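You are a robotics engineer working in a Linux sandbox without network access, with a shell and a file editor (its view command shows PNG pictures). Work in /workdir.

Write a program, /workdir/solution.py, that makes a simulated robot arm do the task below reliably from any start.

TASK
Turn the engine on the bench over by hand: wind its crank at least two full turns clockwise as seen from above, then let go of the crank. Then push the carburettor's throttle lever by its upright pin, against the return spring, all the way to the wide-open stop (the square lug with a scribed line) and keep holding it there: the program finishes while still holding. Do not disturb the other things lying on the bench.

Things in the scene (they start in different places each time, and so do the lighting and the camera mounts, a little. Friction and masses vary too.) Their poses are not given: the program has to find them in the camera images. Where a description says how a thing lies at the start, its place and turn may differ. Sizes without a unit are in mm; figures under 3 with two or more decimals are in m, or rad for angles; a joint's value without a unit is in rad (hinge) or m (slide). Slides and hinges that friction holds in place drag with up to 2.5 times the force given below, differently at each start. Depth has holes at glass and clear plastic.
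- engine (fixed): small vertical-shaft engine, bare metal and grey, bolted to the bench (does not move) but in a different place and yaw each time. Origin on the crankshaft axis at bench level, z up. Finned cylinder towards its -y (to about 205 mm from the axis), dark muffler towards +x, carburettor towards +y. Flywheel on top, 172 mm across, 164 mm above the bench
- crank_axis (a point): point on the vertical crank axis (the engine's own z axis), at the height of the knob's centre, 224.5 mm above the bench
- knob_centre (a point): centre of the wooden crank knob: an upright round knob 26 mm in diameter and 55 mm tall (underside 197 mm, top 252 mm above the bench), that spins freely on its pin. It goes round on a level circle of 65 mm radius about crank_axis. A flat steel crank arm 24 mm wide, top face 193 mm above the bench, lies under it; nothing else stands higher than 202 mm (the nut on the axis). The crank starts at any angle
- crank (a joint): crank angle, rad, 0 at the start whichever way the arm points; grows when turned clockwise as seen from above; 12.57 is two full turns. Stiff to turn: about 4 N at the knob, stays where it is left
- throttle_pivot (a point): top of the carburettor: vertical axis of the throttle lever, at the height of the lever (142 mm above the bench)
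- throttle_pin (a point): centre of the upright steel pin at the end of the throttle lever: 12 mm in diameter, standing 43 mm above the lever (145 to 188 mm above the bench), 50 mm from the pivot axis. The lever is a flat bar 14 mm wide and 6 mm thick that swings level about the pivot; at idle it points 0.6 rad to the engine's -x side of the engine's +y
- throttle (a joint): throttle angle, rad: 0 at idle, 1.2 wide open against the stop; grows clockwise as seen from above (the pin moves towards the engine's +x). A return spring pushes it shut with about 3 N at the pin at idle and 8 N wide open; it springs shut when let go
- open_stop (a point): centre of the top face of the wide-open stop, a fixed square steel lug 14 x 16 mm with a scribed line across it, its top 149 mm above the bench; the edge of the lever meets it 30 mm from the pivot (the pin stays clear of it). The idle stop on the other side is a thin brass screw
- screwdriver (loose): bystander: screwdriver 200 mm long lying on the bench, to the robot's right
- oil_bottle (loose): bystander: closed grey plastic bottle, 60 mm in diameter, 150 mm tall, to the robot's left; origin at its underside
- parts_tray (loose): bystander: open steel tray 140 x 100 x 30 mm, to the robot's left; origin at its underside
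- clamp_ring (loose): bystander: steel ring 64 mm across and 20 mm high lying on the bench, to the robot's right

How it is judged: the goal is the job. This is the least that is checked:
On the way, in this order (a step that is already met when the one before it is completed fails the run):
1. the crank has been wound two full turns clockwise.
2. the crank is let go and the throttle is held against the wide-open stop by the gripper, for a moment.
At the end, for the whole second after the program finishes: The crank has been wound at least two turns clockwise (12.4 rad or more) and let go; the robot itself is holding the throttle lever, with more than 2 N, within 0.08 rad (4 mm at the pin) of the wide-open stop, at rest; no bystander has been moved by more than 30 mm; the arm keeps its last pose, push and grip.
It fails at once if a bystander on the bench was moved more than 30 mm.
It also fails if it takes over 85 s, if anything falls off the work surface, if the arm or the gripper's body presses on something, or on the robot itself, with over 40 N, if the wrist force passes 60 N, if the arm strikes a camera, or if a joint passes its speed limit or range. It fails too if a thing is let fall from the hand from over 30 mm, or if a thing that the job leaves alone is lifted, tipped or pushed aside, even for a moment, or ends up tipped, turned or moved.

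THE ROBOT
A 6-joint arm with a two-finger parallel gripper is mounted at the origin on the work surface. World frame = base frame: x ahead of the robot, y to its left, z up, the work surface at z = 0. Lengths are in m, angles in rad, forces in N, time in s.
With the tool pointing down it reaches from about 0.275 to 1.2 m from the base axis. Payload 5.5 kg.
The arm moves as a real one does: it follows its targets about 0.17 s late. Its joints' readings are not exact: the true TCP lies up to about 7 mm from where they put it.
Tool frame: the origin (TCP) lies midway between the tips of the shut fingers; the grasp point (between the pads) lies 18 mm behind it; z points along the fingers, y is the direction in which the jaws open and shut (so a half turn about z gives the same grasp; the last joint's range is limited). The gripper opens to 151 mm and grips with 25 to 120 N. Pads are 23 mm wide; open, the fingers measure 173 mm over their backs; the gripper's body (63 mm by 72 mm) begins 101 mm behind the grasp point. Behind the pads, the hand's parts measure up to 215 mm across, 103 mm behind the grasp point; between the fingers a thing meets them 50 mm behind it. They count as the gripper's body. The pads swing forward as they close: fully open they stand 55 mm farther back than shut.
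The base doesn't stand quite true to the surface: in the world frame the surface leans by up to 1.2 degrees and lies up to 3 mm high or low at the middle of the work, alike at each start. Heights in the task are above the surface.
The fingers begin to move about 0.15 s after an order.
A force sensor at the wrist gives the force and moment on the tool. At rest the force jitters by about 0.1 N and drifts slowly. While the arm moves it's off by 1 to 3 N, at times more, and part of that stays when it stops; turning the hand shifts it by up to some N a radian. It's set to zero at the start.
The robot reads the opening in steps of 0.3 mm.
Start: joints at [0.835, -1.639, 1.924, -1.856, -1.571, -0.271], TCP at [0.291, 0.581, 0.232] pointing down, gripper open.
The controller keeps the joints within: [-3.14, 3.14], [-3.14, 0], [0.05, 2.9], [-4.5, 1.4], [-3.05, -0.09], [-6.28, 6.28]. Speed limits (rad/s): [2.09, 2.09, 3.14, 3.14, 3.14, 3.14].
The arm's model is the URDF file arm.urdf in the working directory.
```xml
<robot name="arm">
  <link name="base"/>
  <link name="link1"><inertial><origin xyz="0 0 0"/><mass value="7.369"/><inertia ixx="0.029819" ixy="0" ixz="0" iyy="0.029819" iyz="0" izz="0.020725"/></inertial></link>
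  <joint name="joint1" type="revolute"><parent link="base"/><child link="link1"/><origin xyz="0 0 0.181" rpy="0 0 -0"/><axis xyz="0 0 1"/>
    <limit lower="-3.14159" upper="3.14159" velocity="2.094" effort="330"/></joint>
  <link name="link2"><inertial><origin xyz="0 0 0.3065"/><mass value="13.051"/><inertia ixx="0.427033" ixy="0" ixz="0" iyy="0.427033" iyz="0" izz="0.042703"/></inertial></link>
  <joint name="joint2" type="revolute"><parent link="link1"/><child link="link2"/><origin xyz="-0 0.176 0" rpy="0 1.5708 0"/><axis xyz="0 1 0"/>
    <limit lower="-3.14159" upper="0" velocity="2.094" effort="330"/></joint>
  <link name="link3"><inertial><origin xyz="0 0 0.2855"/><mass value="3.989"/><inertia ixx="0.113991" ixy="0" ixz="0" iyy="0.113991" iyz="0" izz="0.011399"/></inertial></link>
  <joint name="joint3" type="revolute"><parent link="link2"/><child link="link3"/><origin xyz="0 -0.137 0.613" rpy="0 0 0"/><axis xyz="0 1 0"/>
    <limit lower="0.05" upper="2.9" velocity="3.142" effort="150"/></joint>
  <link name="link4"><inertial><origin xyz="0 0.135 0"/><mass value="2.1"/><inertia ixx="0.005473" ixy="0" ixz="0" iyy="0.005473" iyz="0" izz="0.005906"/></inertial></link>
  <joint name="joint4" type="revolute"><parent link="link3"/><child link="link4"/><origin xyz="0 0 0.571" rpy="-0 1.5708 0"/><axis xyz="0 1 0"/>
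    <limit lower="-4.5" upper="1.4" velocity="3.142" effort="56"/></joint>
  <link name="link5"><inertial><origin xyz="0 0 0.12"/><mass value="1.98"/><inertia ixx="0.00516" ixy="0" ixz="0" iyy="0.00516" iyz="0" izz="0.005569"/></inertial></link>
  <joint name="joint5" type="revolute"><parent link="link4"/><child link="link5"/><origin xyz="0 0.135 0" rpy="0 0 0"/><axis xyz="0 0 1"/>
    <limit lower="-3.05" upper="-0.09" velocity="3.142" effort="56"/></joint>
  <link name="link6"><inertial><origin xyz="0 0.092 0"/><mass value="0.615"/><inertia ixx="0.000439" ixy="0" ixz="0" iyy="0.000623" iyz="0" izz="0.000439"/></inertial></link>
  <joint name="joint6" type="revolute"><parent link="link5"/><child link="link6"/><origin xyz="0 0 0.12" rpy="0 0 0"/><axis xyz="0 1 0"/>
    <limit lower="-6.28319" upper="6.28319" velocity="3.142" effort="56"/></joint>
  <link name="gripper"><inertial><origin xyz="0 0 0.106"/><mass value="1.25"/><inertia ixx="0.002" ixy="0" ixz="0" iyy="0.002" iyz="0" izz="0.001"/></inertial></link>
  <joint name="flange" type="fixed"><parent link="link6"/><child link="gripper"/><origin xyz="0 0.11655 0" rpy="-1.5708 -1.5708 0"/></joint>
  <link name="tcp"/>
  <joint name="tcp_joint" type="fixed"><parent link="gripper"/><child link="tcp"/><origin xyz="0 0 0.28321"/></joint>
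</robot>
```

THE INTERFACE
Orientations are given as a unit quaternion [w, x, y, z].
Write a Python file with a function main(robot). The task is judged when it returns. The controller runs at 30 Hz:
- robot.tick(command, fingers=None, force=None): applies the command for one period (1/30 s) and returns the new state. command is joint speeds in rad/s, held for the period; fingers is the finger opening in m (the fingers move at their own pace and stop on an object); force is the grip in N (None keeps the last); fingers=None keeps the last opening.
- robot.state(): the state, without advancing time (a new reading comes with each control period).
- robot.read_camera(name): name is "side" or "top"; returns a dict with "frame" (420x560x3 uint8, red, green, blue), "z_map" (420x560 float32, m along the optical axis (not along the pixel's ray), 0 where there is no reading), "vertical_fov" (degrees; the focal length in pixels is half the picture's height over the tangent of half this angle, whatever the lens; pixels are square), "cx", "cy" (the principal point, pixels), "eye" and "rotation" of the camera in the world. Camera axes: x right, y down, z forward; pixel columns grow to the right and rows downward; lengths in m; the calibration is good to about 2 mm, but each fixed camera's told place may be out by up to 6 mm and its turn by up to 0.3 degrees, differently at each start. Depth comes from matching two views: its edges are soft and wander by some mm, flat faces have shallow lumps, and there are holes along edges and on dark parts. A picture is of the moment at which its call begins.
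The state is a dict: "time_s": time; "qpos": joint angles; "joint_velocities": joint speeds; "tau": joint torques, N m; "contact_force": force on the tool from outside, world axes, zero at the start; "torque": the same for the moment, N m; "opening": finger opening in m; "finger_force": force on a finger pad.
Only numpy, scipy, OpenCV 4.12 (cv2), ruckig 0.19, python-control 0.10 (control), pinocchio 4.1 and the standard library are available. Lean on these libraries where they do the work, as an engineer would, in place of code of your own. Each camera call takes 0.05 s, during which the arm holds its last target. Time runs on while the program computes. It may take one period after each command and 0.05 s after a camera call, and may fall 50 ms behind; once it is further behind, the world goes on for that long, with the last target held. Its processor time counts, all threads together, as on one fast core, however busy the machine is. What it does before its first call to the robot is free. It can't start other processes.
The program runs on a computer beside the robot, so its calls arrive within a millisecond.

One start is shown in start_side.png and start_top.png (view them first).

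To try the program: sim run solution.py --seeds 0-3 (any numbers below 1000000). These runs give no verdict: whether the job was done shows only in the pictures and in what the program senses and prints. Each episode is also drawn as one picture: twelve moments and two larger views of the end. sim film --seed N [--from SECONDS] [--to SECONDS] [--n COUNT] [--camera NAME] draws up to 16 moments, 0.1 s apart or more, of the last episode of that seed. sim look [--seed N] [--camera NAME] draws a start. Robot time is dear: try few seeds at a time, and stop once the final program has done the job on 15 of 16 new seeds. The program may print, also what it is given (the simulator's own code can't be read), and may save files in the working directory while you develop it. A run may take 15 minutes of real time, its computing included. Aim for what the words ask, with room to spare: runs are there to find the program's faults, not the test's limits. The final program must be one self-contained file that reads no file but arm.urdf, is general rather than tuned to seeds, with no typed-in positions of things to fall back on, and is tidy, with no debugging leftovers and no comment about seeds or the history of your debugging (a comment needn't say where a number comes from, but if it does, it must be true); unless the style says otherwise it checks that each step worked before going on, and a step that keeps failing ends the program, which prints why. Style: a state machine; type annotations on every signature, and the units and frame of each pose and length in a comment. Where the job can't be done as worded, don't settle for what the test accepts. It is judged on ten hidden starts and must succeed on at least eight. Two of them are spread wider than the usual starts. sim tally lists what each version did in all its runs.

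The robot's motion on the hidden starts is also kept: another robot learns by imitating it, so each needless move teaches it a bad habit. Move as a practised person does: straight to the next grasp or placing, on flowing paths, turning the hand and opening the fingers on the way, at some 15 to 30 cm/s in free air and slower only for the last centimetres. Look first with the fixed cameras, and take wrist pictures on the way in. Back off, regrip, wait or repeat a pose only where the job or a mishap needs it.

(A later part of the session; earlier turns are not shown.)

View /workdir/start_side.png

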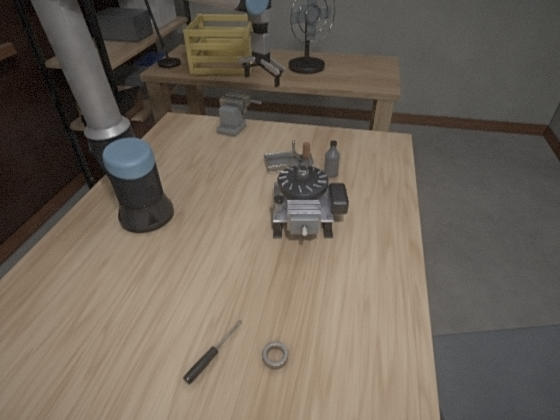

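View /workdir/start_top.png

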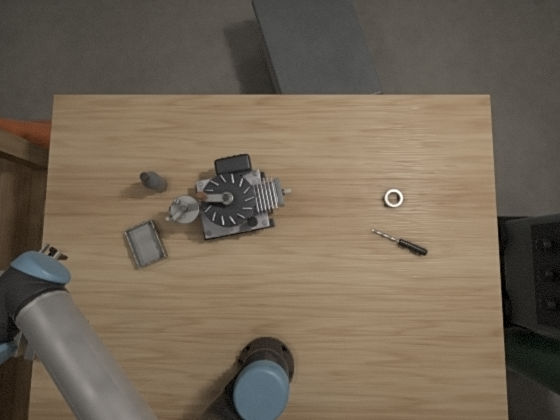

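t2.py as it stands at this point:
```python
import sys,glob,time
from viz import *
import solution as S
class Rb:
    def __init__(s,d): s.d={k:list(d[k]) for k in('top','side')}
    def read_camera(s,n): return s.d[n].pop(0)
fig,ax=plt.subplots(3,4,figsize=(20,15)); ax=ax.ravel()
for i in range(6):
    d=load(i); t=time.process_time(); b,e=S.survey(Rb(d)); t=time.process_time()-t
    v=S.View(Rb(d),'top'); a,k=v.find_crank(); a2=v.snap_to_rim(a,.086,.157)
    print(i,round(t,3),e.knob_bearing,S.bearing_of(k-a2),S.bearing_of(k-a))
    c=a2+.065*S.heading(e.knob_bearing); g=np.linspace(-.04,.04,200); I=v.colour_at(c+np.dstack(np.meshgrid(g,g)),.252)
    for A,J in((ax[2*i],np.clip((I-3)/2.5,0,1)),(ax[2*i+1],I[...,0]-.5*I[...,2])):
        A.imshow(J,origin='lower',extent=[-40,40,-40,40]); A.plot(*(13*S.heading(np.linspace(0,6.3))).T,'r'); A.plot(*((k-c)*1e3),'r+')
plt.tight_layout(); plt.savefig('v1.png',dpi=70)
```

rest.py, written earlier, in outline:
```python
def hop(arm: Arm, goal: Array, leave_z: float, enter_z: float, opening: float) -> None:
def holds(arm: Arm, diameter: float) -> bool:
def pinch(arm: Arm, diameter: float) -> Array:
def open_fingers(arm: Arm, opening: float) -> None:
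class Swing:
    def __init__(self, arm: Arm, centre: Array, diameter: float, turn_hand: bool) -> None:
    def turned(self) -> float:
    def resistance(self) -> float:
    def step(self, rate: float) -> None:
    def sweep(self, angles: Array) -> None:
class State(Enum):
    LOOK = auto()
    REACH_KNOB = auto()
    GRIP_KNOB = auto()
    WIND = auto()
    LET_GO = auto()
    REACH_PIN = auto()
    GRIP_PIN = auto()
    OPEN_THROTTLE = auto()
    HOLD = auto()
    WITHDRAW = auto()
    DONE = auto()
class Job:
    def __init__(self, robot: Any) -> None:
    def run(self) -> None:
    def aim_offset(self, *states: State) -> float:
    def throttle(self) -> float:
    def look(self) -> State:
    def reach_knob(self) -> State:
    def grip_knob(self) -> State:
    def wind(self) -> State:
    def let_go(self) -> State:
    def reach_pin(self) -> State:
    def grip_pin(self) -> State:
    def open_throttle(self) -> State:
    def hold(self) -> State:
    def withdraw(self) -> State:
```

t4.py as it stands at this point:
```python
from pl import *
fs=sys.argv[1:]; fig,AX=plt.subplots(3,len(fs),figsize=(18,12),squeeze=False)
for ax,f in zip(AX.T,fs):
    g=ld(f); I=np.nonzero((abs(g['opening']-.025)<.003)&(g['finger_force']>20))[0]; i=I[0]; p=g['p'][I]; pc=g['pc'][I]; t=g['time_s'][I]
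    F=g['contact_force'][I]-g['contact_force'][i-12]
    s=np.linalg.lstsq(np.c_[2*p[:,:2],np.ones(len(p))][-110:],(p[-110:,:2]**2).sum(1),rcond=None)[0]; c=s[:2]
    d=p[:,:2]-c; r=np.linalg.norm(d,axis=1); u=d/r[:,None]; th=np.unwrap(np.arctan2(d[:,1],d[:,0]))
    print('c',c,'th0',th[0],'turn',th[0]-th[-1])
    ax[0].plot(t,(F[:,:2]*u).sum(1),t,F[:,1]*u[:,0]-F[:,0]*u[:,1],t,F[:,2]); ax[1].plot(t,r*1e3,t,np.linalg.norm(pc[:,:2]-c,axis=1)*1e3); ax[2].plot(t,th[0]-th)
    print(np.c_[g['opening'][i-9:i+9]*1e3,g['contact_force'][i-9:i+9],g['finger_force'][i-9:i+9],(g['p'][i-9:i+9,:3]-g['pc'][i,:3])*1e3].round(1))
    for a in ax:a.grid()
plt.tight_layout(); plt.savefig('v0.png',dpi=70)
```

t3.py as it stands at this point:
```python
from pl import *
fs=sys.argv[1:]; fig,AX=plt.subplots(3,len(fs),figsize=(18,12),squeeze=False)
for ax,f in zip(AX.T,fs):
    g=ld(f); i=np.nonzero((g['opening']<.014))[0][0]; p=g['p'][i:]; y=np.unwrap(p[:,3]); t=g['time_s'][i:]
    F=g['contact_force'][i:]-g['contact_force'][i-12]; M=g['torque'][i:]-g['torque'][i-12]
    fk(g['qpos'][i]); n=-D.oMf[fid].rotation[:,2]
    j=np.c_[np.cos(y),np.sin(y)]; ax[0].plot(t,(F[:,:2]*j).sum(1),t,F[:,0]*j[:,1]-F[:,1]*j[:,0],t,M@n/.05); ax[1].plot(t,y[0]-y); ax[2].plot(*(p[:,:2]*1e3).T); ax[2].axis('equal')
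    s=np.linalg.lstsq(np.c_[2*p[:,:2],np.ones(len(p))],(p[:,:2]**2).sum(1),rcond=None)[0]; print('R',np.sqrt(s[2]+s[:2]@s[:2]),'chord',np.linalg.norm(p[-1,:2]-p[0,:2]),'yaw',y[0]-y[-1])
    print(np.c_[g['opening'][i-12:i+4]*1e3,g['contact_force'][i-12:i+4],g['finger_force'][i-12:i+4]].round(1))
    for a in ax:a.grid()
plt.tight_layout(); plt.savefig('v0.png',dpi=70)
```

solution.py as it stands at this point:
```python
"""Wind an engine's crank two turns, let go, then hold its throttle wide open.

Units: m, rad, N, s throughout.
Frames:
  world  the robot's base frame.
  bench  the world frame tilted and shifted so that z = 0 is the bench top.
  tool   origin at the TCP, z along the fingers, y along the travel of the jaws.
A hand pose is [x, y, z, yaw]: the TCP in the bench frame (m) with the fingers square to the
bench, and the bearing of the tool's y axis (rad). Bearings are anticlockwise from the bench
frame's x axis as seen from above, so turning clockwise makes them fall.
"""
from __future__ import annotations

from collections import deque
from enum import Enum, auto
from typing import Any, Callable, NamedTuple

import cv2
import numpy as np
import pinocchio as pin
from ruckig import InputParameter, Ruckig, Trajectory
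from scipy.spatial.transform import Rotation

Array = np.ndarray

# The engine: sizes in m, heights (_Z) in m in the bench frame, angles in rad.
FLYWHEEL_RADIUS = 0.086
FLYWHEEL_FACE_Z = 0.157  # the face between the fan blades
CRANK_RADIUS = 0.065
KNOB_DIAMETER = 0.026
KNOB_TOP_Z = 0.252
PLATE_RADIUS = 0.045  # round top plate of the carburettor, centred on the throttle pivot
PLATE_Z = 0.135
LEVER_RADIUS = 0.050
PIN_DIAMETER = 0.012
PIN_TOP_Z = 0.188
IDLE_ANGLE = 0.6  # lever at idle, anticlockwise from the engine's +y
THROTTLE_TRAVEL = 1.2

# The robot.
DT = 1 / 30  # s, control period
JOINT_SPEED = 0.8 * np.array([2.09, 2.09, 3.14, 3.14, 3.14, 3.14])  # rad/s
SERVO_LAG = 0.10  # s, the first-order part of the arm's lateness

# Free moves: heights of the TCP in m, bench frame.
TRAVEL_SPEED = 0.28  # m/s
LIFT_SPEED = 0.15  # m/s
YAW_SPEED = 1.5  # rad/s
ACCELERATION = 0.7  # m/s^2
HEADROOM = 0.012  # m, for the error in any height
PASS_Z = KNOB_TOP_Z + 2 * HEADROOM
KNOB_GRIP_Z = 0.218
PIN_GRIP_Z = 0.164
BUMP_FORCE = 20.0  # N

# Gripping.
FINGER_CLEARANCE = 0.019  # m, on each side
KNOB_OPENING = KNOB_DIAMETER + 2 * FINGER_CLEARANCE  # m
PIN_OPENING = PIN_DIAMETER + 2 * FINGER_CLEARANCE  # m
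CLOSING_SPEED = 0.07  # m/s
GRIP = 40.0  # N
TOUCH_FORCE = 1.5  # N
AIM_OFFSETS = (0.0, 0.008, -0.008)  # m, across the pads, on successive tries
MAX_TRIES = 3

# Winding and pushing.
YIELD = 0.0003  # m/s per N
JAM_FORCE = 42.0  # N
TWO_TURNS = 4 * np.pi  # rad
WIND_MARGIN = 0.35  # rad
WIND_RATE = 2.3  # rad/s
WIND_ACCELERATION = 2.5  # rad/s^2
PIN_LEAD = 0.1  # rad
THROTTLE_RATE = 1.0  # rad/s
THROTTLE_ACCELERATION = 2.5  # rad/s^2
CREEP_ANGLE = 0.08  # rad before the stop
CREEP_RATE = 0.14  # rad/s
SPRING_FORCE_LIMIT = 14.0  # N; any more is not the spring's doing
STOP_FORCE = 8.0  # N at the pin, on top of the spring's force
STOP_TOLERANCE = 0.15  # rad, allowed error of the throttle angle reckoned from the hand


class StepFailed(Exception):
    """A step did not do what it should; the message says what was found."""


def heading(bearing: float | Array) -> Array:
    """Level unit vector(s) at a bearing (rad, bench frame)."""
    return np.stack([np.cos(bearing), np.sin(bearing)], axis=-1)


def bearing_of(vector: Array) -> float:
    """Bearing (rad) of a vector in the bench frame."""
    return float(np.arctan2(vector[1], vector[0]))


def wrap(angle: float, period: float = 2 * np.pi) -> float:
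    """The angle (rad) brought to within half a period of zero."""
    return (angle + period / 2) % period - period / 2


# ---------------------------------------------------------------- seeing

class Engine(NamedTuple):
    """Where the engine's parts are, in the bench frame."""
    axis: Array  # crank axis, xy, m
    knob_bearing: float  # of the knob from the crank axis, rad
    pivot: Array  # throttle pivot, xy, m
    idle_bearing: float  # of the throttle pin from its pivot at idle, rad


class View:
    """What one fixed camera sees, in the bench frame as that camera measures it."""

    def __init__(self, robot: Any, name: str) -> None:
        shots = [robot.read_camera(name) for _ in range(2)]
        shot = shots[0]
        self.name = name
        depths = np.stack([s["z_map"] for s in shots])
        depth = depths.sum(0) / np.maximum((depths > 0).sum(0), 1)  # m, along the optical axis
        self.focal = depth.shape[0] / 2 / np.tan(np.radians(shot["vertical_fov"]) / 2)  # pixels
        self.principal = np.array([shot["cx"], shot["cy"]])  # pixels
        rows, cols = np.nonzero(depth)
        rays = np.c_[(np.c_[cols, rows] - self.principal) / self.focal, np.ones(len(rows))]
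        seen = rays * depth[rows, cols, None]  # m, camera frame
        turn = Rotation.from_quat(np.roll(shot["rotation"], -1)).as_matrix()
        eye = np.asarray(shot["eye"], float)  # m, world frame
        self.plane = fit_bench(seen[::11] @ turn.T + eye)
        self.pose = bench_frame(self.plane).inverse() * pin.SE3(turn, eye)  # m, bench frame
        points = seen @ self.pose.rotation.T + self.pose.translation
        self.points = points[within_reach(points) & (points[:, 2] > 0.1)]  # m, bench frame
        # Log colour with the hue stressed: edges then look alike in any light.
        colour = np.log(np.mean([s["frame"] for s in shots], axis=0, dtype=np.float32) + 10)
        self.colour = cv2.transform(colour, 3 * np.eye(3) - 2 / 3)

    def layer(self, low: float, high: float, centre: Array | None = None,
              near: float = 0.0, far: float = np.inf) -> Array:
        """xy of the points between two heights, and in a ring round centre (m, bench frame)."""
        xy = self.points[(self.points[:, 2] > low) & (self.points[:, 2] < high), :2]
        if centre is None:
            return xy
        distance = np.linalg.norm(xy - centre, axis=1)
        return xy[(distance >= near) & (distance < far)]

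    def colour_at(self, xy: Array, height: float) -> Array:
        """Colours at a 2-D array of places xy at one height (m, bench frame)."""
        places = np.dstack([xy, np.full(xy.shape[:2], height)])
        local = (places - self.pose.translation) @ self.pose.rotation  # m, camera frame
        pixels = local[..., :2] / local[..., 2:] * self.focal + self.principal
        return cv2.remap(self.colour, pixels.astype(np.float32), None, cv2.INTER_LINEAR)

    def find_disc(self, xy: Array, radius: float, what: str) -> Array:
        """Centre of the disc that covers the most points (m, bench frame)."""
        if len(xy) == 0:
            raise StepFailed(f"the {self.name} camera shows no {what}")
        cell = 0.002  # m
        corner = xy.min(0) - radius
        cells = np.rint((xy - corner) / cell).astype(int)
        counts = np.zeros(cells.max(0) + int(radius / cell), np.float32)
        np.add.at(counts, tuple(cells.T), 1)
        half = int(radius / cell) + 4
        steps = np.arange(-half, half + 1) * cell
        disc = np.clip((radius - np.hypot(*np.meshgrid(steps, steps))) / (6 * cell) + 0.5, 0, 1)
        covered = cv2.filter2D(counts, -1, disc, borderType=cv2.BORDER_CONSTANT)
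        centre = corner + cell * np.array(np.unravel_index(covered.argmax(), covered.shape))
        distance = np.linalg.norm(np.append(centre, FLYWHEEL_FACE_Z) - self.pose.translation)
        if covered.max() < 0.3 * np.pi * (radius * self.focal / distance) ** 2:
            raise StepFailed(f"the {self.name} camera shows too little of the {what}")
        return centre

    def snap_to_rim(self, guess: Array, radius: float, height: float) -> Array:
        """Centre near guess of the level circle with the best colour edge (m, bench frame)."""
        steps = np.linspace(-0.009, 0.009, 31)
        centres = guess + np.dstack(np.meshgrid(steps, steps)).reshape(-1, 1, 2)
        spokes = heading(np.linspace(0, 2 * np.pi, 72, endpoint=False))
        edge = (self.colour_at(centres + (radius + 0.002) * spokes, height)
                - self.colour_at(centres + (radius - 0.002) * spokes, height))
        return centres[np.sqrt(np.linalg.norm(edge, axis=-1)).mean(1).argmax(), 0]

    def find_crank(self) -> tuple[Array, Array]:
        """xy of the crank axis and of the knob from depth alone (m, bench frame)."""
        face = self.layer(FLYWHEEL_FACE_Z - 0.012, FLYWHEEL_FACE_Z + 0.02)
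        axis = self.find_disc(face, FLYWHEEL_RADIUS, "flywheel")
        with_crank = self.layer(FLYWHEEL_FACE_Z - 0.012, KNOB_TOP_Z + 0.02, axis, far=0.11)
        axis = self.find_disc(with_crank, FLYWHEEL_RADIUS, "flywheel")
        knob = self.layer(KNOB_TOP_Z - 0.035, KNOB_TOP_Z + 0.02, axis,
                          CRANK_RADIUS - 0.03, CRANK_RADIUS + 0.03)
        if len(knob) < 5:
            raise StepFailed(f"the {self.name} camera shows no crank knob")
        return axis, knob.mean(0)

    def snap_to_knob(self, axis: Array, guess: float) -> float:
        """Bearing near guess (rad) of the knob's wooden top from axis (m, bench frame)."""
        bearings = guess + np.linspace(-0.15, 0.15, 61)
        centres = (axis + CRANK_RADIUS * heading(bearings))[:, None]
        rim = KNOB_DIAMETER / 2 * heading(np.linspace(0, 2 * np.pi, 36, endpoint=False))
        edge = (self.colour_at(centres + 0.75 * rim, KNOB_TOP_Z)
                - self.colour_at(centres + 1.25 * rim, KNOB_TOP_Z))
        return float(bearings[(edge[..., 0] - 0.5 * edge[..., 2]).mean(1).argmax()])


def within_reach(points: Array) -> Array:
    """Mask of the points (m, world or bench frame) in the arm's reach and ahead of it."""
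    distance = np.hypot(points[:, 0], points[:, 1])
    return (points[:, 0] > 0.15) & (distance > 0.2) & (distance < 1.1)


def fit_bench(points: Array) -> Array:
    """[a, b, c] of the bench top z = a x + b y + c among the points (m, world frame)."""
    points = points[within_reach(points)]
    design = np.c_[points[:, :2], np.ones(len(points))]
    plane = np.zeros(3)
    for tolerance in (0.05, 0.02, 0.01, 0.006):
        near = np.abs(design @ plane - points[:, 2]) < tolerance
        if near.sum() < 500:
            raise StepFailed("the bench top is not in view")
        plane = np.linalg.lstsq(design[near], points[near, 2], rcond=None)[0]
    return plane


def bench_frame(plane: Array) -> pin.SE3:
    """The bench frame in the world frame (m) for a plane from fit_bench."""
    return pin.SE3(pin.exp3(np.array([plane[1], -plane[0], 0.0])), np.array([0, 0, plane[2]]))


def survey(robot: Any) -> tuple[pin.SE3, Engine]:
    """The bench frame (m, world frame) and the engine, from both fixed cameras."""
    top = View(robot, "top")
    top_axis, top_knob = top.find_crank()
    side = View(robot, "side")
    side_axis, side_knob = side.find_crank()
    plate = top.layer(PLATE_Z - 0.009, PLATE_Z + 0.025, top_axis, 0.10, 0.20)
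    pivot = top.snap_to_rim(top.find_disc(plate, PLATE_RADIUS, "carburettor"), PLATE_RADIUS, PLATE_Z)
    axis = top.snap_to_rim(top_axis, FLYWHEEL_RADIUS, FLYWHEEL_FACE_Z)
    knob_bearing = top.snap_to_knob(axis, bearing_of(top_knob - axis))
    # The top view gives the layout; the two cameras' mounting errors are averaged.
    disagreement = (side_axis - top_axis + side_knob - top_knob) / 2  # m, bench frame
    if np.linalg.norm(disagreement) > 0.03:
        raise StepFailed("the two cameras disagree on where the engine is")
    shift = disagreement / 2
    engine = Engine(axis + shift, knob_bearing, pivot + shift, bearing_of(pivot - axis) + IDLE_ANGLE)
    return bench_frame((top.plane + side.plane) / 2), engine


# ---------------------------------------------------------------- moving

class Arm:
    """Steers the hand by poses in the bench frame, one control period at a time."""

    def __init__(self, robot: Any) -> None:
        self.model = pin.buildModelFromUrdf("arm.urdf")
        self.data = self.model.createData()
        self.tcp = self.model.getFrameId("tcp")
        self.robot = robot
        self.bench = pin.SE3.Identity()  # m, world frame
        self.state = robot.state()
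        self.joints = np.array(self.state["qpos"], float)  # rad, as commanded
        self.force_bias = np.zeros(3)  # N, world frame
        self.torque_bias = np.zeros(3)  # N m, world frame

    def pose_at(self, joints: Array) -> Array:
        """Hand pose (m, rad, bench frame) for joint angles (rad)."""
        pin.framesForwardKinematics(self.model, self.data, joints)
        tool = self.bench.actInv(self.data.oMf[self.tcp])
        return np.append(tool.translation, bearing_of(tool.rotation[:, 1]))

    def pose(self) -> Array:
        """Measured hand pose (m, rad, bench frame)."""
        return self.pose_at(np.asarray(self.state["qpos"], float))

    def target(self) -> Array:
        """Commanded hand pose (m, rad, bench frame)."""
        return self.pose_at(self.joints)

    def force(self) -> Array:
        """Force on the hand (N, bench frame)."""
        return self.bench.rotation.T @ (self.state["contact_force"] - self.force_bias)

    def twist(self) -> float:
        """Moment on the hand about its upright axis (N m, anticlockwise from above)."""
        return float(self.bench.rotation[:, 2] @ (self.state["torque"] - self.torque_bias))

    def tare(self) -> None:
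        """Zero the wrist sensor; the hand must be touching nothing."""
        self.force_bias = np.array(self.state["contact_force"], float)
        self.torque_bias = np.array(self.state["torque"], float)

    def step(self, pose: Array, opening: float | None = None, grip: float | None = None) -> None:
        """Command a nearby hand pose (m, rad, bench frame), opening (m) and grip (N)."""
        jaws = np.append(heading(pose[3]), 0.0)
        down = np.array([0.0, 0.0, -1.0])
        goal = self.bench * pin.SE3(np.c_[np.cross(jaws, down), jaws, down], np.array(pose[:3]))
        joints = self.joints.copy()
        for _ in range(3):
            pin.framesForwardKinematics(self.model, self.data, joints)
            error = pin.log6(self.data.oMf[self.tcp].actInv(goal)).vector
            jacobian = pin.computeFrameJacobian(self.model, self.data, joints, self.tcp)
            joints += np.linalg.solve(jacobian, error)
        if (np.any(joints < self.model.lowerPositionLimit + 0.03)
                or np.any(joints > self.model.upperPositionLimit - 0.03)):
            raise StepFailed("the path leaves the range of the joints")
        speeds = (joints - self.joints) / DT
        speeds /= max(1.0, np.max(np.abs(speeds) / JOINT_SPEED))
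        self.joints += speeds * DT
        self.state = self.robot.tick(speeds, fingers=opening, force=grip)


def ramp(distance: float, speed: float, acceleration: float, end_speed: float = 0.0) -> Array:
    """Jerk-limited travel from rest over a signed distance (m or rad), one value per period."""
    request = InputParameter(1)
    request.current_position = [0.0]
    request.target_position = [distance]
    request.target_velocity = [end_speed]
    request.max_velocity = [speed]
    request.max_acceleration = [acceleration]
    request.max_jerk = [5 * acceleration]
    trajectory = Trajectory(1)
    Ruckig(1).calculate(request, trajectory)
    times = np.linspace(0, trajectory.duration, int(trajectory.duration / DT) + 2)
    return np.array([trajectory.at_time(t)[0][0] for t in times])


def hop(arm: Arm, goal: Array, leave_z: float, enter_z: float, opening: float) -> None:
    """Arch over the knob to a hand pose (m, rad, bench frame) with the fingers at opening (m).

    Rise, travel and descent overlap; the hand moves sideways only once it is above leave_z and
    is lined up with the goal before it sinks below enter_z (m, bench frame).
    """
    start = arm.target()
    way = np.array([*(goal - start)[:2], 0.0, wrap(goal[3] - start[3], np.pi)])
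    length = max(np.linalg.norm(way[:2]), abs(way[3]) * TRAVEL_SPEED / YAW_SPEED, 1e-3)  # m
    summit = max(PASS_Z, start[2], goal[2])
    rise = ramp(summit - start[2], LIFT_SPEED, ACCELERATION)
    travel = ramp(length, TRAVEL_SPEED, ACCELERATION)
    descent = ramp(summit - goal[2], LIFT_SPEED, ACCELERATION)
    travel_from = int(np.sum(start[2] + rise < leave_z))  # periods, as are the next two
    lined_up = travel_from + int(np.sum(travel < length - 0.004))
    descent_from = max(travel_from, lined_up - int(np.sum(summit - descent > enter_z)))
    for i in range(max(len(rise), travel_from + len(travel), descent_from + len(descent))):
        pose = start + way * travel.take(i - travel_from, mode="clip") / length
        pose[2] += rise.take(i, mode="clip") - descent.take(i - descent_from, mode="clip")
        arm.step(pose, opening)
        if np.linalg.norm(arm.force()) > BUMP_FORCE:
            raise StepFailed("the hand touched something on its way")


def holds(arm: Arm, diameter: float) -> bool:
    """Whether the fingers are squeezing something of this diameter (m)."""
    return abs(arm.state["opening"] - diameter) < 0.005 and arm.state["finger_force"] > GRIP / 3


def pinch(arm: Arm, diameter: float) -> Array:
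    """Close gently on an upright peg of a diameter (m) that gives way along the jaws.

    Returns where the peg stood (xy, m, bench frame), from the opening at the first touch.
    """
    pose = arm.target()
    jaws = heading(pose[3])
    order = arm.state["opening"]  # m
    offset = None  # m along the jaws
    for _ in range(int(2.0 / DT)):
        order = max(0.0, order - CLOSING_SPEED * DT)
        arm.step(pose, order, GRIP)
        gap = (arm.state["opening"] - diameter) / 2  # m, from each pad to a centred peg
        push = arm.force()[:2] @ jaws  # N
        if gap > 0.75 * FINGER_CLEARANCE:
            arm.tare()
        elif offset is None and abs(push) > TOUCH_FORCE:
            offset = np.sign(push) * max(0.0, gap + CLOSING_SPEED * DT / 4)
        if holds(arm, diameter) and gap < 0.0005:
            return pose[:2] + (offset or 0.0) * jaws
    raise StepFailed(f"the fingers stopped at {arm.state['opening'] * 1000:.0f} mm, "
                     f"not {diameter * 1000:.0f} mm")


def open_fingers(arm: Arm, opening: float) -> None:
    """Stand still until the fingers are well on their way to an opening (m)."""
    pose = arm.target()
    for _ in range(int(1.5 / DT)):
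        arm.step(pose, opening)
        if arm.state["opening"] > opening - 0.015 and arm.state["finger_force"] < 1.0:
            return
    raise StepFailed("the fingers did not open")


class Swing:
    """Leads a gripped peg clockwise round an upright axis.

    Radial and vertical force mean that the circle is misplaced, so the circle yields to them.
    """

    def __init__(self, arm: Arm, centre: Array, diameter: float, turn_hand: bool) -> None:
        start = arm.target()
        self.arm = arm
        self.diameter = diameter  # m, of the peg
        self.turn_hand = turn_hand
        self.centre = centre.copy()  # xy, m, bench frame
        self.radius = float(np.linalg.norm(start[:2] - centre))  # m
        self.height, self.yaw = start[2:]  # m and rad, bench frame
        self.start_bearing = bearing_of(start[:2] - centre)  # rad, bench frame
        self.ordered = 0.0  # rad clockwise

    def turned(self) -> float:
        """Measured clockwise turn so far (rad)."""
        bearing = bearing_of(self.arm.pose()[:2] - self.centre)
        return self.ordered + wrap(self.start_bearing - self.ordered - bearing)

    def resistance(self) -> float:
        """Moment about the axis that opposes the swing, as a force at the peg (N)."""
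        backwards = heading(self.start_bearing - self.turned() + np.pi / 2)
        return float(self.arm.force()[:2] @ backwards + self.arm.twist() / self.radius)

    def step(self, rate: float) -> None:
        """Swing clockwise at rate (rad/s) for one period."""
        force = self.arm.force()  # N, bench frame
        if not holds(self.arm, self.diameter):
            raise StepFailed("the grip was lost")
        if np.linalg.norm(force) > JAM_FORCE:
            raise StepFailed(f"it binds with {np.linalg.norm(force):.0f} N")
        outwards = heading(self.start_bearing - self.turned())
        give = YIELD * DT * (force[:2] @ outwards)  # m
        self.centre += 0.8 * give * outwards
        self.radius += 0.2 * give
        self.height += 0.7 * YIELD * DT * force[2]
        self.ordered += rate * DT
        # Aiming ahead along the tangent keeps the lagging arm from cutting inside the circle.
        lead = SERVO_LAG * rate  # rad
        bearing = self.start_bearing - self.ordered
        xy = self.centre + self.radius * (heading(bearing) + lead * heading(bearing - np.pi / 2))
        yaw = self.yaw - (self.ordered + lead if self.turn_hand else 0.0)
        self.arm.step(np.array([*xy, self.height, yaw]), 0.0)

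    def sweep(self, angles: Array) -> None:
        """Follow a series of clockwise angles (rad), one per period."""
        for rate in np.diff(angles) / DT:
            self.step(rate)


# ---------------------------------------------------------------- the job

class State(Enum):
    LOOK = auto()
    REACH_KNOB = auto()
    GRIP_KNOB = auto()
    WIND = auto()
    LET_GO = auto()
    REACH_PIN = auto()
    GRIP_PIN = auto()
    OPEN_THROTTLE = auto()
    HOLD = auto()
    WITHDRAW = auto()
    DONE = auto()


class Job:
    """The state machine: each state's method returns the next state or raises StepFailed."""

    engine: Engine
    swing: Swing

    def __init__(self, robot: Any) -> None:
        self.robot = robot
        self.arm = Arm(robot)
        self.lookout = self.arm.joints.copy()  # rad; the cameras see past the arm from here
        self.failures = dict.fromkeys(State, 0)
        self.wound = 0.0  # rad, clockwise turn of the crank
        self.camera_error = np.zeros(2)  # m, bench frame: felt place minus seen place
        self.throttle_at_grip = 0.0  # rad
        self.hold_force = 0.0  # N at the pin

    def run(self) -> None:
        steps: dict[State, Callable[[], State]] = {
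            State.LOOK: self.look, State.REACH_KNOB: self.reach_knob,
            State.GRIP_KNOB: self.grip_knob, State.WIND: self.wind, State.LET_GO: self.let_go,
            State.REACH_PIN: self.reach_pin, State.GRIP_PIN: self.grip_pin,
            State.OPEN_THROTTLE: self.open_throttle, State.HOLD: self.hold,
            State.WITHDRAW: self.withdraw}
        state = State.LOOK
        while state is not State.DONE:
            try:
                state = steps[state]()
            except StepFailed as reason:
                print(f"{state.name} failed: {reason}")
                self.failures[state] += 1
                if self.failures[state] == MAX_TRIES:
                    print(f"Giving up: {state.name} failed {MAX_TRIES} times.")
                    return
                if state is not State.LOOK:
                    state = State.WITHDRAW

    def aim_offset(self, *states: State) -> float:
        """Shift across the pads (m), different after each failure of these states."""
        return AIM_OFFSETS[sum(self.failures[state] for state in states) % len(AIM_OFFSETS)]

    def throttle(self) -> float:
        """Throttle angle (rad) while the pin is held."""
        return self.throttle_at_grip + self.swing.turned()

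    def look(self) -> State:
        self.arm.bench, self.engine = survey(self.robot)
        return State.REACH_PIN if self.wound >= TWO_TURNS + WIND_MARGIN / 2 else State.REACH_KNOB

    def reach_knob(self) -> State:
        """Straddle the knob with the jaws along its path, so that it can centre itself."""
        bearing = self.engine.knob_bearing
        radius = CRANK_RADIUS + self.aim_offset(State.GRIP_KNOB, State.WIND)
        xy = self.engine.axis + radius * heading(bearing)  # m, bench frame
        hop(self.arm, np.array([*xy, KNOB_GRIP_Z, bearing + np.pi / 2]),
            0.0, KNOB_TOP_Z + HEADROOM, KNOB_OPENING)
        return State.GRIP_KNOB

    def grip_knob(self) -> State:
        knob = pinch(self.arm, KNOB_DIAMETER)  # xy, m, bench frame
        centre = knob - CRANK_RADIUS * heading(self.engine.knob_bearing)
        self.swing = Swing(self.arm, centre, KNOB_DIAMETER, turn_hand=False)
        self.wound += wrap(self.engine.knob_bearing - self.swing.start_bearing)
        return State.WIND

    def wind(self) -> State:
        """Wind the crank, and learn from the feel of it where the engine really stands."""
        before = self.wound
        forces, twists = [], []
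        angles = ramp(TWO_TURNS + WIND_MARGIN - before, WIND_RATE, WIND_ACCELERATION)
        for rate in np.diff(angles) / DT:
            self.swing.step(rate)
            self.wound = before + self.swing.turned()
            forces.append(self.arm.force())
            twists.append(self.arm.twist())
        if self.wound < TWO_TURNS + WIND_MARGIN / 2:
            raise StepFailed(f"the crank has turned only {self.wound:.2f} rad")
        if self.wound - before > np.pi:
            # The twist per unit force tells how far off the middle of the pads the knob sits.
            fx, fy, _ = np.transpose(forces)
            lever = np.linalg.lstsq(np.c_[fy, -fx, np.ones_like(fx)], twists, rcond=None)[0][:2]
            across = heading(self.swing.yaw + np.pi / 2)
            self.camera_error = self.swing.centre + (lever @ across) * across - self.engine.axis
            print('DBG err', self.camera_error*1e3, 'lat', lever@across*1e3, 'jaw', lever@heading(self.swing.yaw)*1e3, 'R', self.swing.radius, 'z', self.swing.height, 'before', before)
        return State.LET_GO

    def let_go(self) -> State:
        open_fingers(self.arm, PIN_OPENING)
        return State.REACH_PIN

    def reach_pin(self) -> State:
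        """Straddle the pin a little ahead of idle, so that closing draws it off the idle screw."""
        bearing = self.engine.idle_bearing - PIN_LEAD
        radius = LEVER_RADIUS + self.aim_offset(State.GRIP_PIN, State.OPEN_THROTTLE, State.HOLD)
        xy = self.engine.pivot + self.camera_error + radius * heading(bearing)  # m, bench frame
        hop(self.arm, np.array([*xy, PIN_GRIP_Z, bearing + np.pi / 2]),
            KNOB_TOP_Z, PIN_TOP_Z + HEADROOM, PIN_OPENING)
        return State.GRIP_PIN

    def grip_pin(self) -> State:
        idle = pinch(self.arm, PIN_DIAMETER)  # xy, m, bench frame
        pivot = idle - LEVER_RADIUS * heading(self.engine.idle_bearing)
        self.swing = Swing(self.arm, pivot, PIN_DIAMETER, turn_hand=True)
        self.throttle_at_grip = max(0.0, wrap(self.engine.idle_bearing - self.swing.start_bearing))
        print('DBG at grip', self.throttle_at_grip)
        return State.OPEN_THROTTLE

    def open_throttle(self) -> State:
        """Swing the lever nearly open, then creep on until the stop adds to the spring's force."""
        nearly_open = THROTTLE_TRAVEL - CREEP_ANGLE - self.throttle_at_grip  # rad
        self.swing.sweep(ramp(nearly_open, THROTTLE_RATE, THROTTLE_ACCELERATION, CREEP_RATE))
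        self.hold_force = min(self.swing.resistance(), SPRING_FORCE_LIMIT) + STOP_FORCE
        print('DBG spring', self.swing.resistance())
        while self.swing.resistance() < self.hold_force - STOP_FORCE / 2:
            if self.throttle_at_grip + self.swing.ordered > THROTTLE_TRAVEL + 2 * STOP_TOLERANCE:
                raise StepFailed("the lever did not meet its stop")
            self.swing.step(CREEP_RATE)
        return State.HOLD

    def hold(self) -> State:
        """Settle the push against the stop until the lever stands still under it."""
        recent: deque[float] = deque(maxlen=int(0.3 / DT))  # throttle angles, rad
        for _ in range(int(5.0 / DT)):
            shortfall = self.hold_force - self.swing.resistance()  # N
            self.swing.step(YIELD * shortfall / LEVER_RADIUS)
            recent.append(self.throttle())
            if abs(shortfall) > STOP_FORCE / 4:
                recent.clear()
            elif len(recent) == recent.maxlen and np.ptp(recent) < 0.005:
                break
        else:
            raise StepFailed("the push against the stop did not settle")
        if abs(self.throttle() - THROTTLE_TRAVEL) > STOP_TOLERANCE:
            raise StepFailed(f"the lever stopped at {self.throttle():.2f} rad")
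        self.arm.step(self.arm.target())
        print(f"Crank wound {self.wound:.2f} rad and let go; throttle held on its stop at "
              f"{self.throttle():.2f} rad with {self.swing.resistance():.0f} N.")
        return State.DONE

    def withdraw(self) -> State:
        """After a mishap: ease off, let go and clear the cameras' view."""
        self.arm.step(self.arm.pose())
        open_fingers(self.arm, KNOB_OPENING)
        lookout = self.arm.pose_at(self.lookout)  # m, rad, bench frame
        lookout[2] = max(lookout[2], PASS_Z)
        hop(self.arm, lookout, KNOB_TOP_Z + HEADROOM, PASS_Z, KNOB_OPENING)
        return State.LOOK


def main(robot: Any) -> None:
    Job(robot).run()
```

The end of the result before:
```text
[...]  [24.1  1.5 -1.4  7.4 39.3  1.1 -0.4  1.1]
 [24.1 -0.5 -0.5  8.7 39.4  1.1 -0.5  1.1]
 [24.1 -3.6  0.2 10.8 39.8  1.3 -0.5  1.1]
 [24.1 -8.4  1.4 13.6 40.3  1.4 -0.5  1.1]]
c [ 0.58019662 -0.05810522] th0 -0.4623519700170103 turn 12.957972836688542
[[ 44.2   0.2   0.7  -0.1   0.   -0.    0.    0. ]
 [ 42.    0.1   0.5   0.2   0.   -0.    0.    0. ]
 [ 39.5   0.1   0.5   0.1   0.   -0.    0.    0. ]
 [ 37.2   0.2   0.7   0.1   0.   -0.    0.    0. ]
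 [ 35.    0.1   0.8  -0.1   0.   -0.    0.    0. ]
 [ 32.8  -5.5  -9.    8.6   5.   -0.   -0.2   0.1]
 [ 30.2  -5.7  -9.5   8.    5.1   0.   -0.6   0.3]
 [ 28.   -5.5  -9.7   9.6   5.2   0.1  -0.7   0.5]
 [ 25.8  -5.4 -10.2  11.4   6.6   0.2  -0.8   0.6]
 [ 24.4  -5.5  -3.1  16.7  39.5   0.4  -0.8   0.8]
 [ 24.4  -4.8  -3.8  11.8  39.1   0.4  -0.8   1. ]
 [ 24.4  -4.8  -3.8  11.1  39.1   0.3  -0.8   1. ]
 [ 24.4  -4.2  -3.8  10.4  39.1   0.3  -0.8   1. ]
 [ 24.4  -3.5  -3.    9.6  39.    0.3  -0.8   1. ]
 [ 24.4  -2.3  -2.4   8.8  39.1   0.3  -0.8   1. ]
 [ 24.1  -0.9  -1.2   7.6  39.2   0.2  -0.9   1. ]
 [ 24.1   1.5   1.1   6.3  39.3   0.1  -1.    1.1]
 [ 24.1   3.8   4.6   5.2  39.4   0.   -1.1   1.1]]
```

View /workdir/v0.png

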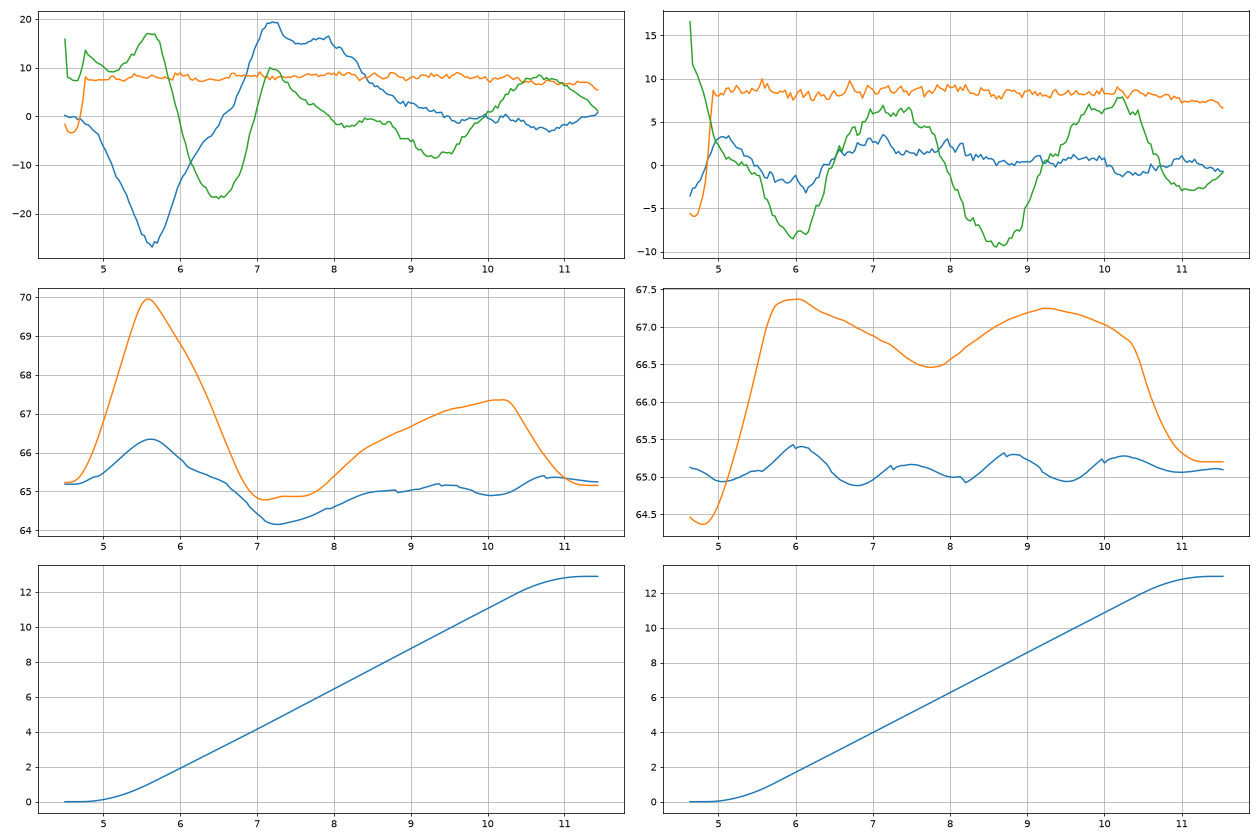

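```bash
cd /workdir; cat > t5.py <<'E'
import numpy as np, solution as S
H=S.heading
for k in (6e3,10e3,18e3):
  for tau in (0,.2,.4,.6):
    an=S.ramp(12.9,2.3,2.5); c=np.array([0,.005]); R=.065; b=-.077; p=c+R*H(b); Q=[p]*3; Fs=[]
    for r in np.diff(an)*30:
        u=p/np.linalg.norm(p); F=k*(.065-np.linalg.norm(p)); Fs.append(F); g=3e-4/30*F
        c=c+.8*g*(u+tau*r*np.array([u[1],-u[0]])); R+=.2*g; b-=r/30
        Q.append(c+R*(H(b)+.1*r*H(b-np.pi/2))); p=p+(1-np.exp(-1/3))*(Q[-3]-p)
    print(k,tau,np.abs(Fs).max().round(1),np.abs(Fs[70:]).max().round(1),np.abs(Fs[140:]).max().round(1))
E
python3 t5.py
python3 - <<'E'
s=open('solution.py').read()
a=s.index('        """Bearing near guess (rad) of the knob'); b=s.index('def within_reach')
s=s[:a]+'''        """Bearing near guess (rad) from axis (m, bench frame) where the knob's wood shows most."""
        bearings = guess + np.linspace(-0.15, 0.15, 61)
        centres = (axis + CRANK_RADIUS * heading(bearings))[:, None]
        ring = 0.4 * KNOB_DIAMETER * heading(np.linspace(0, 2 * np.pi, 36, endpoint=False))
        heights = KNOB_TOP_Z - np.linspace(0, KNOB_HEIGHT, 5)  # its side is seen as well as its top
        colour = sum(self.colour_at(centres + ring, height) for height in heights).mean(1)
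        return float(bearings[(colour[:, 0] - colour[:, 1]).argmax()])


'''+s[b:]
s=s.replace("KNOB_TOP_Z = 0.252\n","KNOB_HEIGHT = 0.055\nKNOB_TOP_Z = 0.252\n")
open('solution.py','w').write(s)
E
python3 t2.py
```

```text
6000.0 0 20.4 12.3 0.9
6000.0 0.2 18.6 10.1 1.9
6000.0 0.4 17.3 8.1 1.6
6000.0 0.6 16.2 5.0 1.1
10000.0 0 27.3 17.4 5.1
10000.0 0.2 24.1 9.4 2.6
10000.0 0.4 21.9 5.3 2.1
10000.0 0.6 20.3 4.0 1.7
18000.0 0 34.0 32.6 17.4
18000.0 0.2 28.5 14.3 4.9
18000.0 0.4 25.6 8.2 3.1
18000.0 0.6 23.8 7.2 2.4
0 0.379 1.0884026689892088 1.1834026689892088 1.216885943619991
1 0.29 -0.5035963895268574 -0.5335963895268574 -0.5218851158509332
2 0.304 3.086693537415153 3.051693537415153 3.0405787728926073
3 0.272 -2.115495172082946 -2.170495172082946 -2.1957577185211403
4 0.288 -2.1619224958916408 -2.221922495891641 -2.2510089346102244
5 0.296 -3.0790168564525597 -3.1290168564525596 -3.138793769745588
```

```bash
cd /workdir; python3 - <<'E'
s=open('solution.py').read()
def rep(a,b):
    global s
    assert s.count(a)==1,a
    s=s.replace(a,b)
rep("heights = KNOB_TOP_Z - np.linspace(0, KNOB_HEIGHT, 5)  # its side is seen as well as its top","heights = KNOB_TOP_Z - np.linspace(0, 0.7 * KNOB_HEIGHT, 5)  # its side shows too")
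rep("""        outwards = heading(self.start_bearing - self.turned())
        give = YIELD * DT * (force[:2] @ outwards)  # m
        self.centre += 0.8 * give * outwards
        self.radius += 0.2 * give
        self.height += 0.7 * YIELD * DT * force[2]
""","""        outwards, forwards = heading(self.start_bearing - self.turned() - np.array([0, np.pi / 2]))
        give = YIELD * DT * (force[:2] @ outwards)  # m
        self.centre += 0.8 * give * (outwards + FORESIGHT * rate * forwards)
        self.radius += 0.2 * give
        self.height += 0.7 * YIELD * DT * force[2]
        if self.turn_hand:
            # Twist means the hand has turned more than the peg: swivel the circle about the peg.
            swivel = TWIST_YIELD * DT * self.arm.twist()  # rad
            self.centre += swivel * self.radius * forwards
            self.ordered -= swivel
""")
rep('''
    def sweep(self, angles: Array) -> None:
        """Follow a series of clockwise angles (rad), one per period."""
        for rate in np.diff(angles) / DT:
            self.step(rate)
''','')
rep("JAM_FORCE =","TWIST_YIELD = 0.5  # rad/s per N m\nFORESIGHT = 0.6  # s; an outward pull also means that the true centre lies further forwards\nJAM_FORCE =")
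a=s.index("        nearly_open = THR"); b=s.index("    def hold(self)")
s=s[:a]+'''        rate = 0.0  # rad/s
        spring = 0.0  # N at the pin
        for _ in range(int(6.0 / DT)):
            to_creep = THROTTLE_TRAVEL - CREEP_ANGLE - self.throttle_at_grip - self.swing.ordered
            resistance = self.swing.resistance()  # N
            if to_creep > CREEP_ANGLE:
                spring = min(resistance, SPRING_FORCE_LIMIT)
            if resistance > spring + STOP_FORCE / 2:
                self.hold_force = spring + STOP_FORCE
                print('DBG spring', spring, 'to_creep', to_creep)
                return State.HOLD
            if self.throttle() > THROTTLE_TRAVEL + STOP_TOLERANCE:
                break
            braking = np.sqrt(CREEP_RATE ** 2 + 2 * THROTTLE_ACCELERATION * max(to_creep, 0.0))
            rate = min(rate + THROTTLE_ACCELERATION * DT, THROTTLE_RATE, braking)
            self.swing.step(rate)
        raise StepFailed("the lever did not meet its stop")

'''+s[b:]
rep(", end_speed: float = 0.0",""); rep("    request.target_velocity = [end_speed]\n","")
rep("travel from rest over a signed distance","travel from rest to rest over a distance")
rep("CREEP_ANGLE = 0.08","CREEP_ANGLE = 0.06")
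open('solution.py','w').write(s)
E
cat solution.py logw.py > dev.py; sim run dev.py --seeds 2-5; R="data/r_38493475.pkl data/r_39797910.pkl data/r_37453113.pkl data/r_38321214.pkl"; python3 t4.py $R | grep th0; mv v0.png v2.png; python3 t2.py; python3 t3.py $R | grep chord
```

View /workdir/v0.png

```text
seed 2: ran (19.43 s)
  peaks (forces smoothed over 0.04 s; joint_speed as a share of its limit): {'wrist_N': 15.91, 'joint_speed': 0.58}
  printed:
    DBG err [-7.38128895 -4.54302401] lat -6.879176741542465 jaw -3.299060629202102 R 0.06512788757375801 z 0.21822635474906707 before 0.00712808440074264
    DBG at grip 0.07652024321525763
    DBG spring 7.725868957872573 to_creep -0.08688432300164006
    Crank wound 12.91 rad and let go; throttle held on its stop at 1.19 rad with 14 N.
    data/r_38493475.pkl
seed 3: ran (19.9 s)
  peaks (forces smoothed over 0.04 s; joint_speed as a share of its limit): {'wrist_N': 15.82, 'joint_speed': 0.34}
  printed:
    DBG err [0.58922691 3.04526547] lat 2.5945272389761453 jaw -3.3506315716918924 R 0.0653403036138258 z 0.21801274458216324 before -0.041565789091677185
    DBG at grip 0.12435010942990132
    DBG spring 7.617833228845454 to_creep -0.09735349346220379
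    Crank wound 12.91 rad and let go; throttle held on its stop at 1.19 rad with 14 N.
    data/r_39797910.pkl
seed 4: ran (19.33 s)
  peaks (forces smoothed over 0.04 s; joint_speed as a share of its limit): {'wrist_N': 13.99, 'joint_speed': 0.32}
  printed:
    DBG err [5.96062876 2.40510695] lat 5.214184801147497 jaw -3.5656307596527865 R 0.06515474231799909 z 0.21817221701245754 before 0.024354158196132847
    DBG at grip 0.07652024321525097
    DBG spring 7.997989207486797 to_creep -0.08675957577747528
    Crank wound 12.91 rad and let go; throttle held on its stop at 1.19 rad with 14 N.
    data/r_37453113.pkl
seed 5: ran (19.67 s)
  peaks (forces smoothed over 0.04 s; joint_speed as a share of its limit): {'wrist_N': 14.46, 'joint_speed': 0.57}
  printed:
    DBG err [ 2.55494801 -0.79515282] lat 2.4262834486334808 jaw -4.126412602954778 R 0.06512454715723087 z 0.21824495437183528 before -0.00712808440074264
    DBG at grip 0.101842452533778
    DBG spring 7.374021399074908 to_creep -0.07353511144830116
    Crank wound 12.91 rad and let go; throttle held on its stop at 1.17 rad with 14 N.
    data/r_38321214.pkl
seed 2 drawn, picture: /workdir/pics/film_13_2.png
seed 3 drawn, picture: /workdir/pics/film_13_3.png
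seed 4 drawn, picture: /workdir/pics/film_13_4.png
seed 5 drawn, picture: /workdir/pics/film_13_5.png
4 run
c [ 0.55568115 -0.0995011 ] th0 3.0172314028979335 turn 12.838088060955734
c [ 0.47768063 -0.12765441] th0 -2.100616984721402 turn 12.925100535092996
c [0.59955679 0.00152657] th0 -2.23822904038361 turn 12.86417206156365
c [ 0.63587191 -0.15838398] th0 -3.1092291927926046 turn 12.894594125647487
0 0.359 1.1134026689892087 1.1834026689892088 1.216885943619991
1 0.322 -0.5135963895268574 -0.5335963895268574 -0.5218851158509332
2 0.327 3.086693537415153 3.051693537415153 3.0405787728926073
3 0.342 -2.115495172082946 -2.170495172082946 -2.1957577185211403
4 0.328 -2.191922495891641 -2.221922495891641 -2.2510089346102244
5 0.331 -3.0940168564525594 -3.1290168564525596 -3.138793769745588
R 0.04914603784231113 chord 0.0530221048151455 yaw 1.1391172903964857
R 0.053214886148338754 chord 0.05576046152904118 yaw 1.0994717112652894
R 0.050064605080397555 chord 0.05445888614168677 yaw 1.1394783345561375
R 0.048626799553018546 chord 0.05142211085405849 yaw 1.1002215540416223
```

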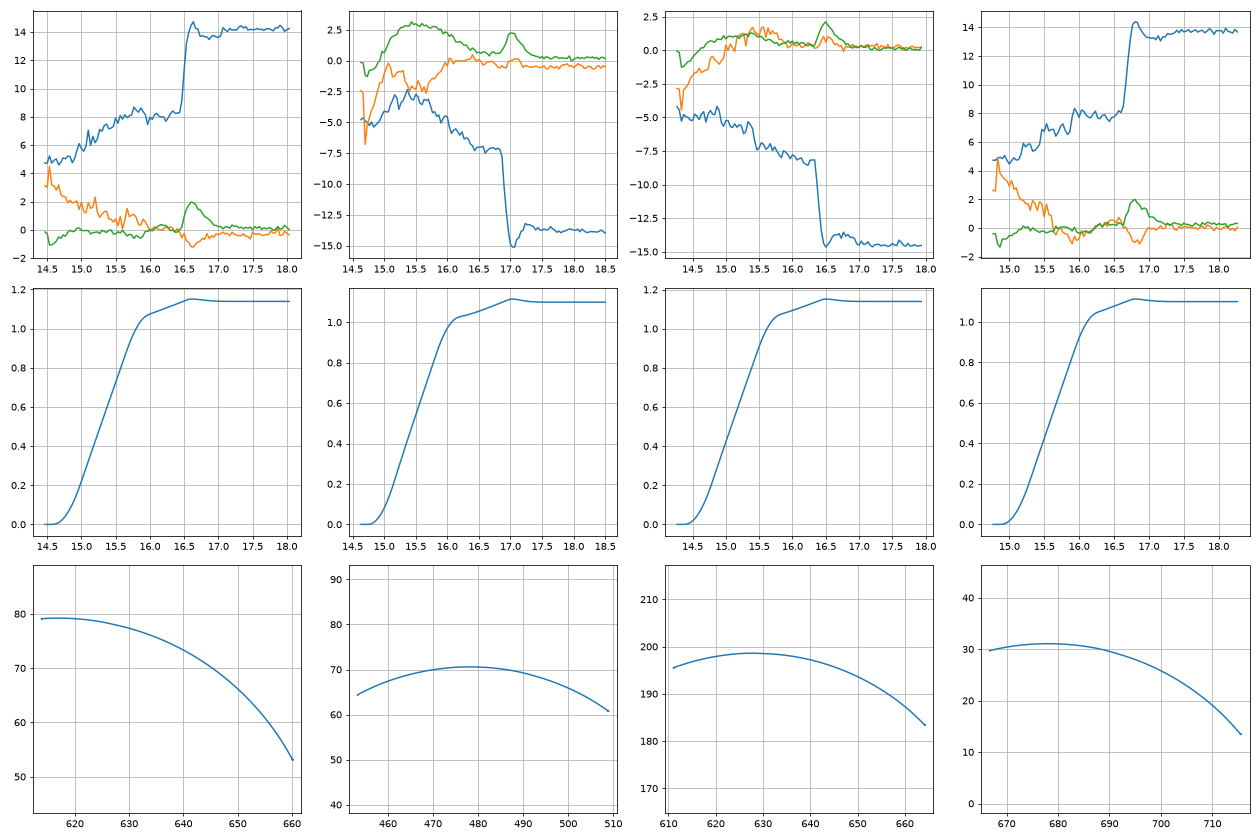

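```bash
cd /workdir; python3 - <<'E'
s=open('solution.py').read()
def rep(a,b):
    global s
    assert s.count(a)==1,a
    s=s.replace(a,b)
rep('''    def find_crank(self) -> tuple[Array, Array]:
        """xy of the crank axis and of the knob from depth alone (m, bench frame)."""
        face = self.layer(FLYWHEEL_FACE_Z - 0.012, FLYWHEEL_FACE_Z + 0.02)
''','''    def find_crank(self, hint: Array | None = None) -> tuple[Array, Array]:
        """xy of the crank axis and the knob from depth, near hint if given (m, bench frame)."""
        face = self.layer(FLYWHEEL_FACE_Z - 0.012, FLYWHEEL_FACE_Z + 0.02, hint, far=0.15)
''')
a=s.index('    side = View(robot, "side")'); b=s.index('# ---------------------------------------------------------------- moving')
s=s[:a]+'''    axis = top.snap_to_rim(top_axis, FLYWHEEL_RADIUS, FLYWHEEL_FACE_Z)
    knob_bearing = top.snap_to_knob(axis, bearing_of(top_knob - axis))
    plate = top.layer(PLATE_Z - 0.009, PLATE_Z + 0.025, axis, 0.10, 0.20)
    pivot = top.find_disc(plate, PLATE_RADIUS, "carburettor")
    pivot = top.snap_to_rim(pivot, PLATE_RADIUS, PLATE_Z)
    idle_bearing = bearing_of(pivot - axis) + IDLE_ANGLE
    # The top view gives the layout; the side view serves to average the cameras' mounting errors.
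    try:
        side = View(robot, "side")
        side_axis, side_knob = side.find_crank(axis)
        disagreement = (side_axis - top_axis + side_knob - top_knob) / 2  # m, bench frame
        if np.linalg.norm(disagreement) > 0.03:
            raise StepFailed("the two cameras disagree on where the engine is")
        shift, plane = disagreement / 2, (top.plane + side.plane) / 2
    except StepFailed as reason:
        print(f"Using the top camera alone: {reason}")
        shift, plane = np.zeros(2), top.plane
    return bench_frame(plane), Engine(axis + shift, knob_bearing, pivot + shift, idle_bearing)


'''+s[b:]
rep('''    top_axis, top_knob = top.find_crank()
''','''    top_axis, top_knob = top.find_crank()  # xy, m, bench frame, as are all places below
''')
open('dbg.py','w').write(s)
open('solution.py','w').write(''.join(l for l in s.splitlines(True) if 'DBG' not in l))
E
cat > inj.py <<'E'

_s=survey; _n=[0]
def survey(robot):
    b,e=_s(robot); _n[0]+=1
    k,p=INJ.get(_n[0],(0,0))
    d=k*heading(e.knob_bearing)
    return b,e._replace(axis=e.axis+d,pivot=e.pivot+d+p*heading(e.idle_bearing))
E
(cat dbg.py inj.py; echo "INJ={1:(.010,0),2:(.010,0),3:(.010,0)}"; cat logw.py) > dev_a.py; sim run dev_a.py --seeds 0
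(cat dbg.py inj.py; echo "INJ={1:(.03,0),2:(0,.022)}"; cat logw.py) > dev_b.py; sim run dev_b.py --seeds 1
(cat dbg.py inj.py; echo "INJ={1:(-.015,0),2:(-.015,0),3:(-.015,0)}"; cat logw.py) > dev_c.py; sim run dev_c.py --seeds 0
```

```text
seed 0: ran (19.03 s)
  peaks (forces smoothed over 0.04 s; joint_speed as a share of its limit): {'wrist_N': 13.64, 'joint_speed': 0.32}
  printed:
    DBG err [-4.75029648 -9.60775561] lat -10.624568884735568 jaw -4.4731059196883765 R 0.06526953035887147 z 0.2191012445749164 before 0.02435415819613418
    DBG at grip 0.17206888568979517
    DBG spring 6.602434507110676 to_creep -0.09378683465321958
    Crank wound 12.91 rad and let go; throttle held on its stop at 1.19 rad with 13 N.
    data/r_39055470.pkl
seed 0 drawn, picture: /workdir/pics/film_14_0.png
1 run
seed 1: ran (39.7 s)
  peaks (forces smoothed over 0.04 s; joint_speed as a share of its limit): {'wrist_N': 14.75, 'joint_speed': 0.35}
  printed:
    GRIP_KNOB failed: the fingers stopped at 0 mm, not 26 mm
    DBG err [-1.96632771 -3.33562268] lat 8.611421750900318 jaw 2.4909873354179513 R 0.06530403533711969 z 0.2191449890734289 before -0.07804627544411691
    GRIP_PIN failed: the fingers stopped at 0 mm, not 12 mm
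    DBG at grip 0.054035855802592625
    DBG spring 6.285767922233843 to_creep -0.09929992562783019
    Crank wound 12.91 rad and let go; throttle held on its stop at 1.21 rad with 12 N.
    data/r_37341585.pkl
seed 1 drawn, picture: /workdir/pics/film_15_1.png
1 run
seed 0: ran (19.1 s)
  peaks (forces smoothed over 0.04 s; joint_speed as a share of its limit): {'wrist_N': 14.57, 'joint_speed': 0.32}
  printed:
    DBG err [ 5.9648191  12.37289615] lat 13.91291446053501 jaw -2.9107250356146914 R 0.06526364041494272 z 0.21909190995114364 before 0.02435415819613418
    DBG at grip 0.1468331213568721
    DBG spring 6.569863308544601 to_creep -0.07847418331846812
    Crank wound 12.91 rad and let go; throttle held on its stop at 1.17 rad with 13 N.
    data/r_39055470.pkl
seed 0 drawn, picture: /workdir/pics/film_16_0.png
1 run
```

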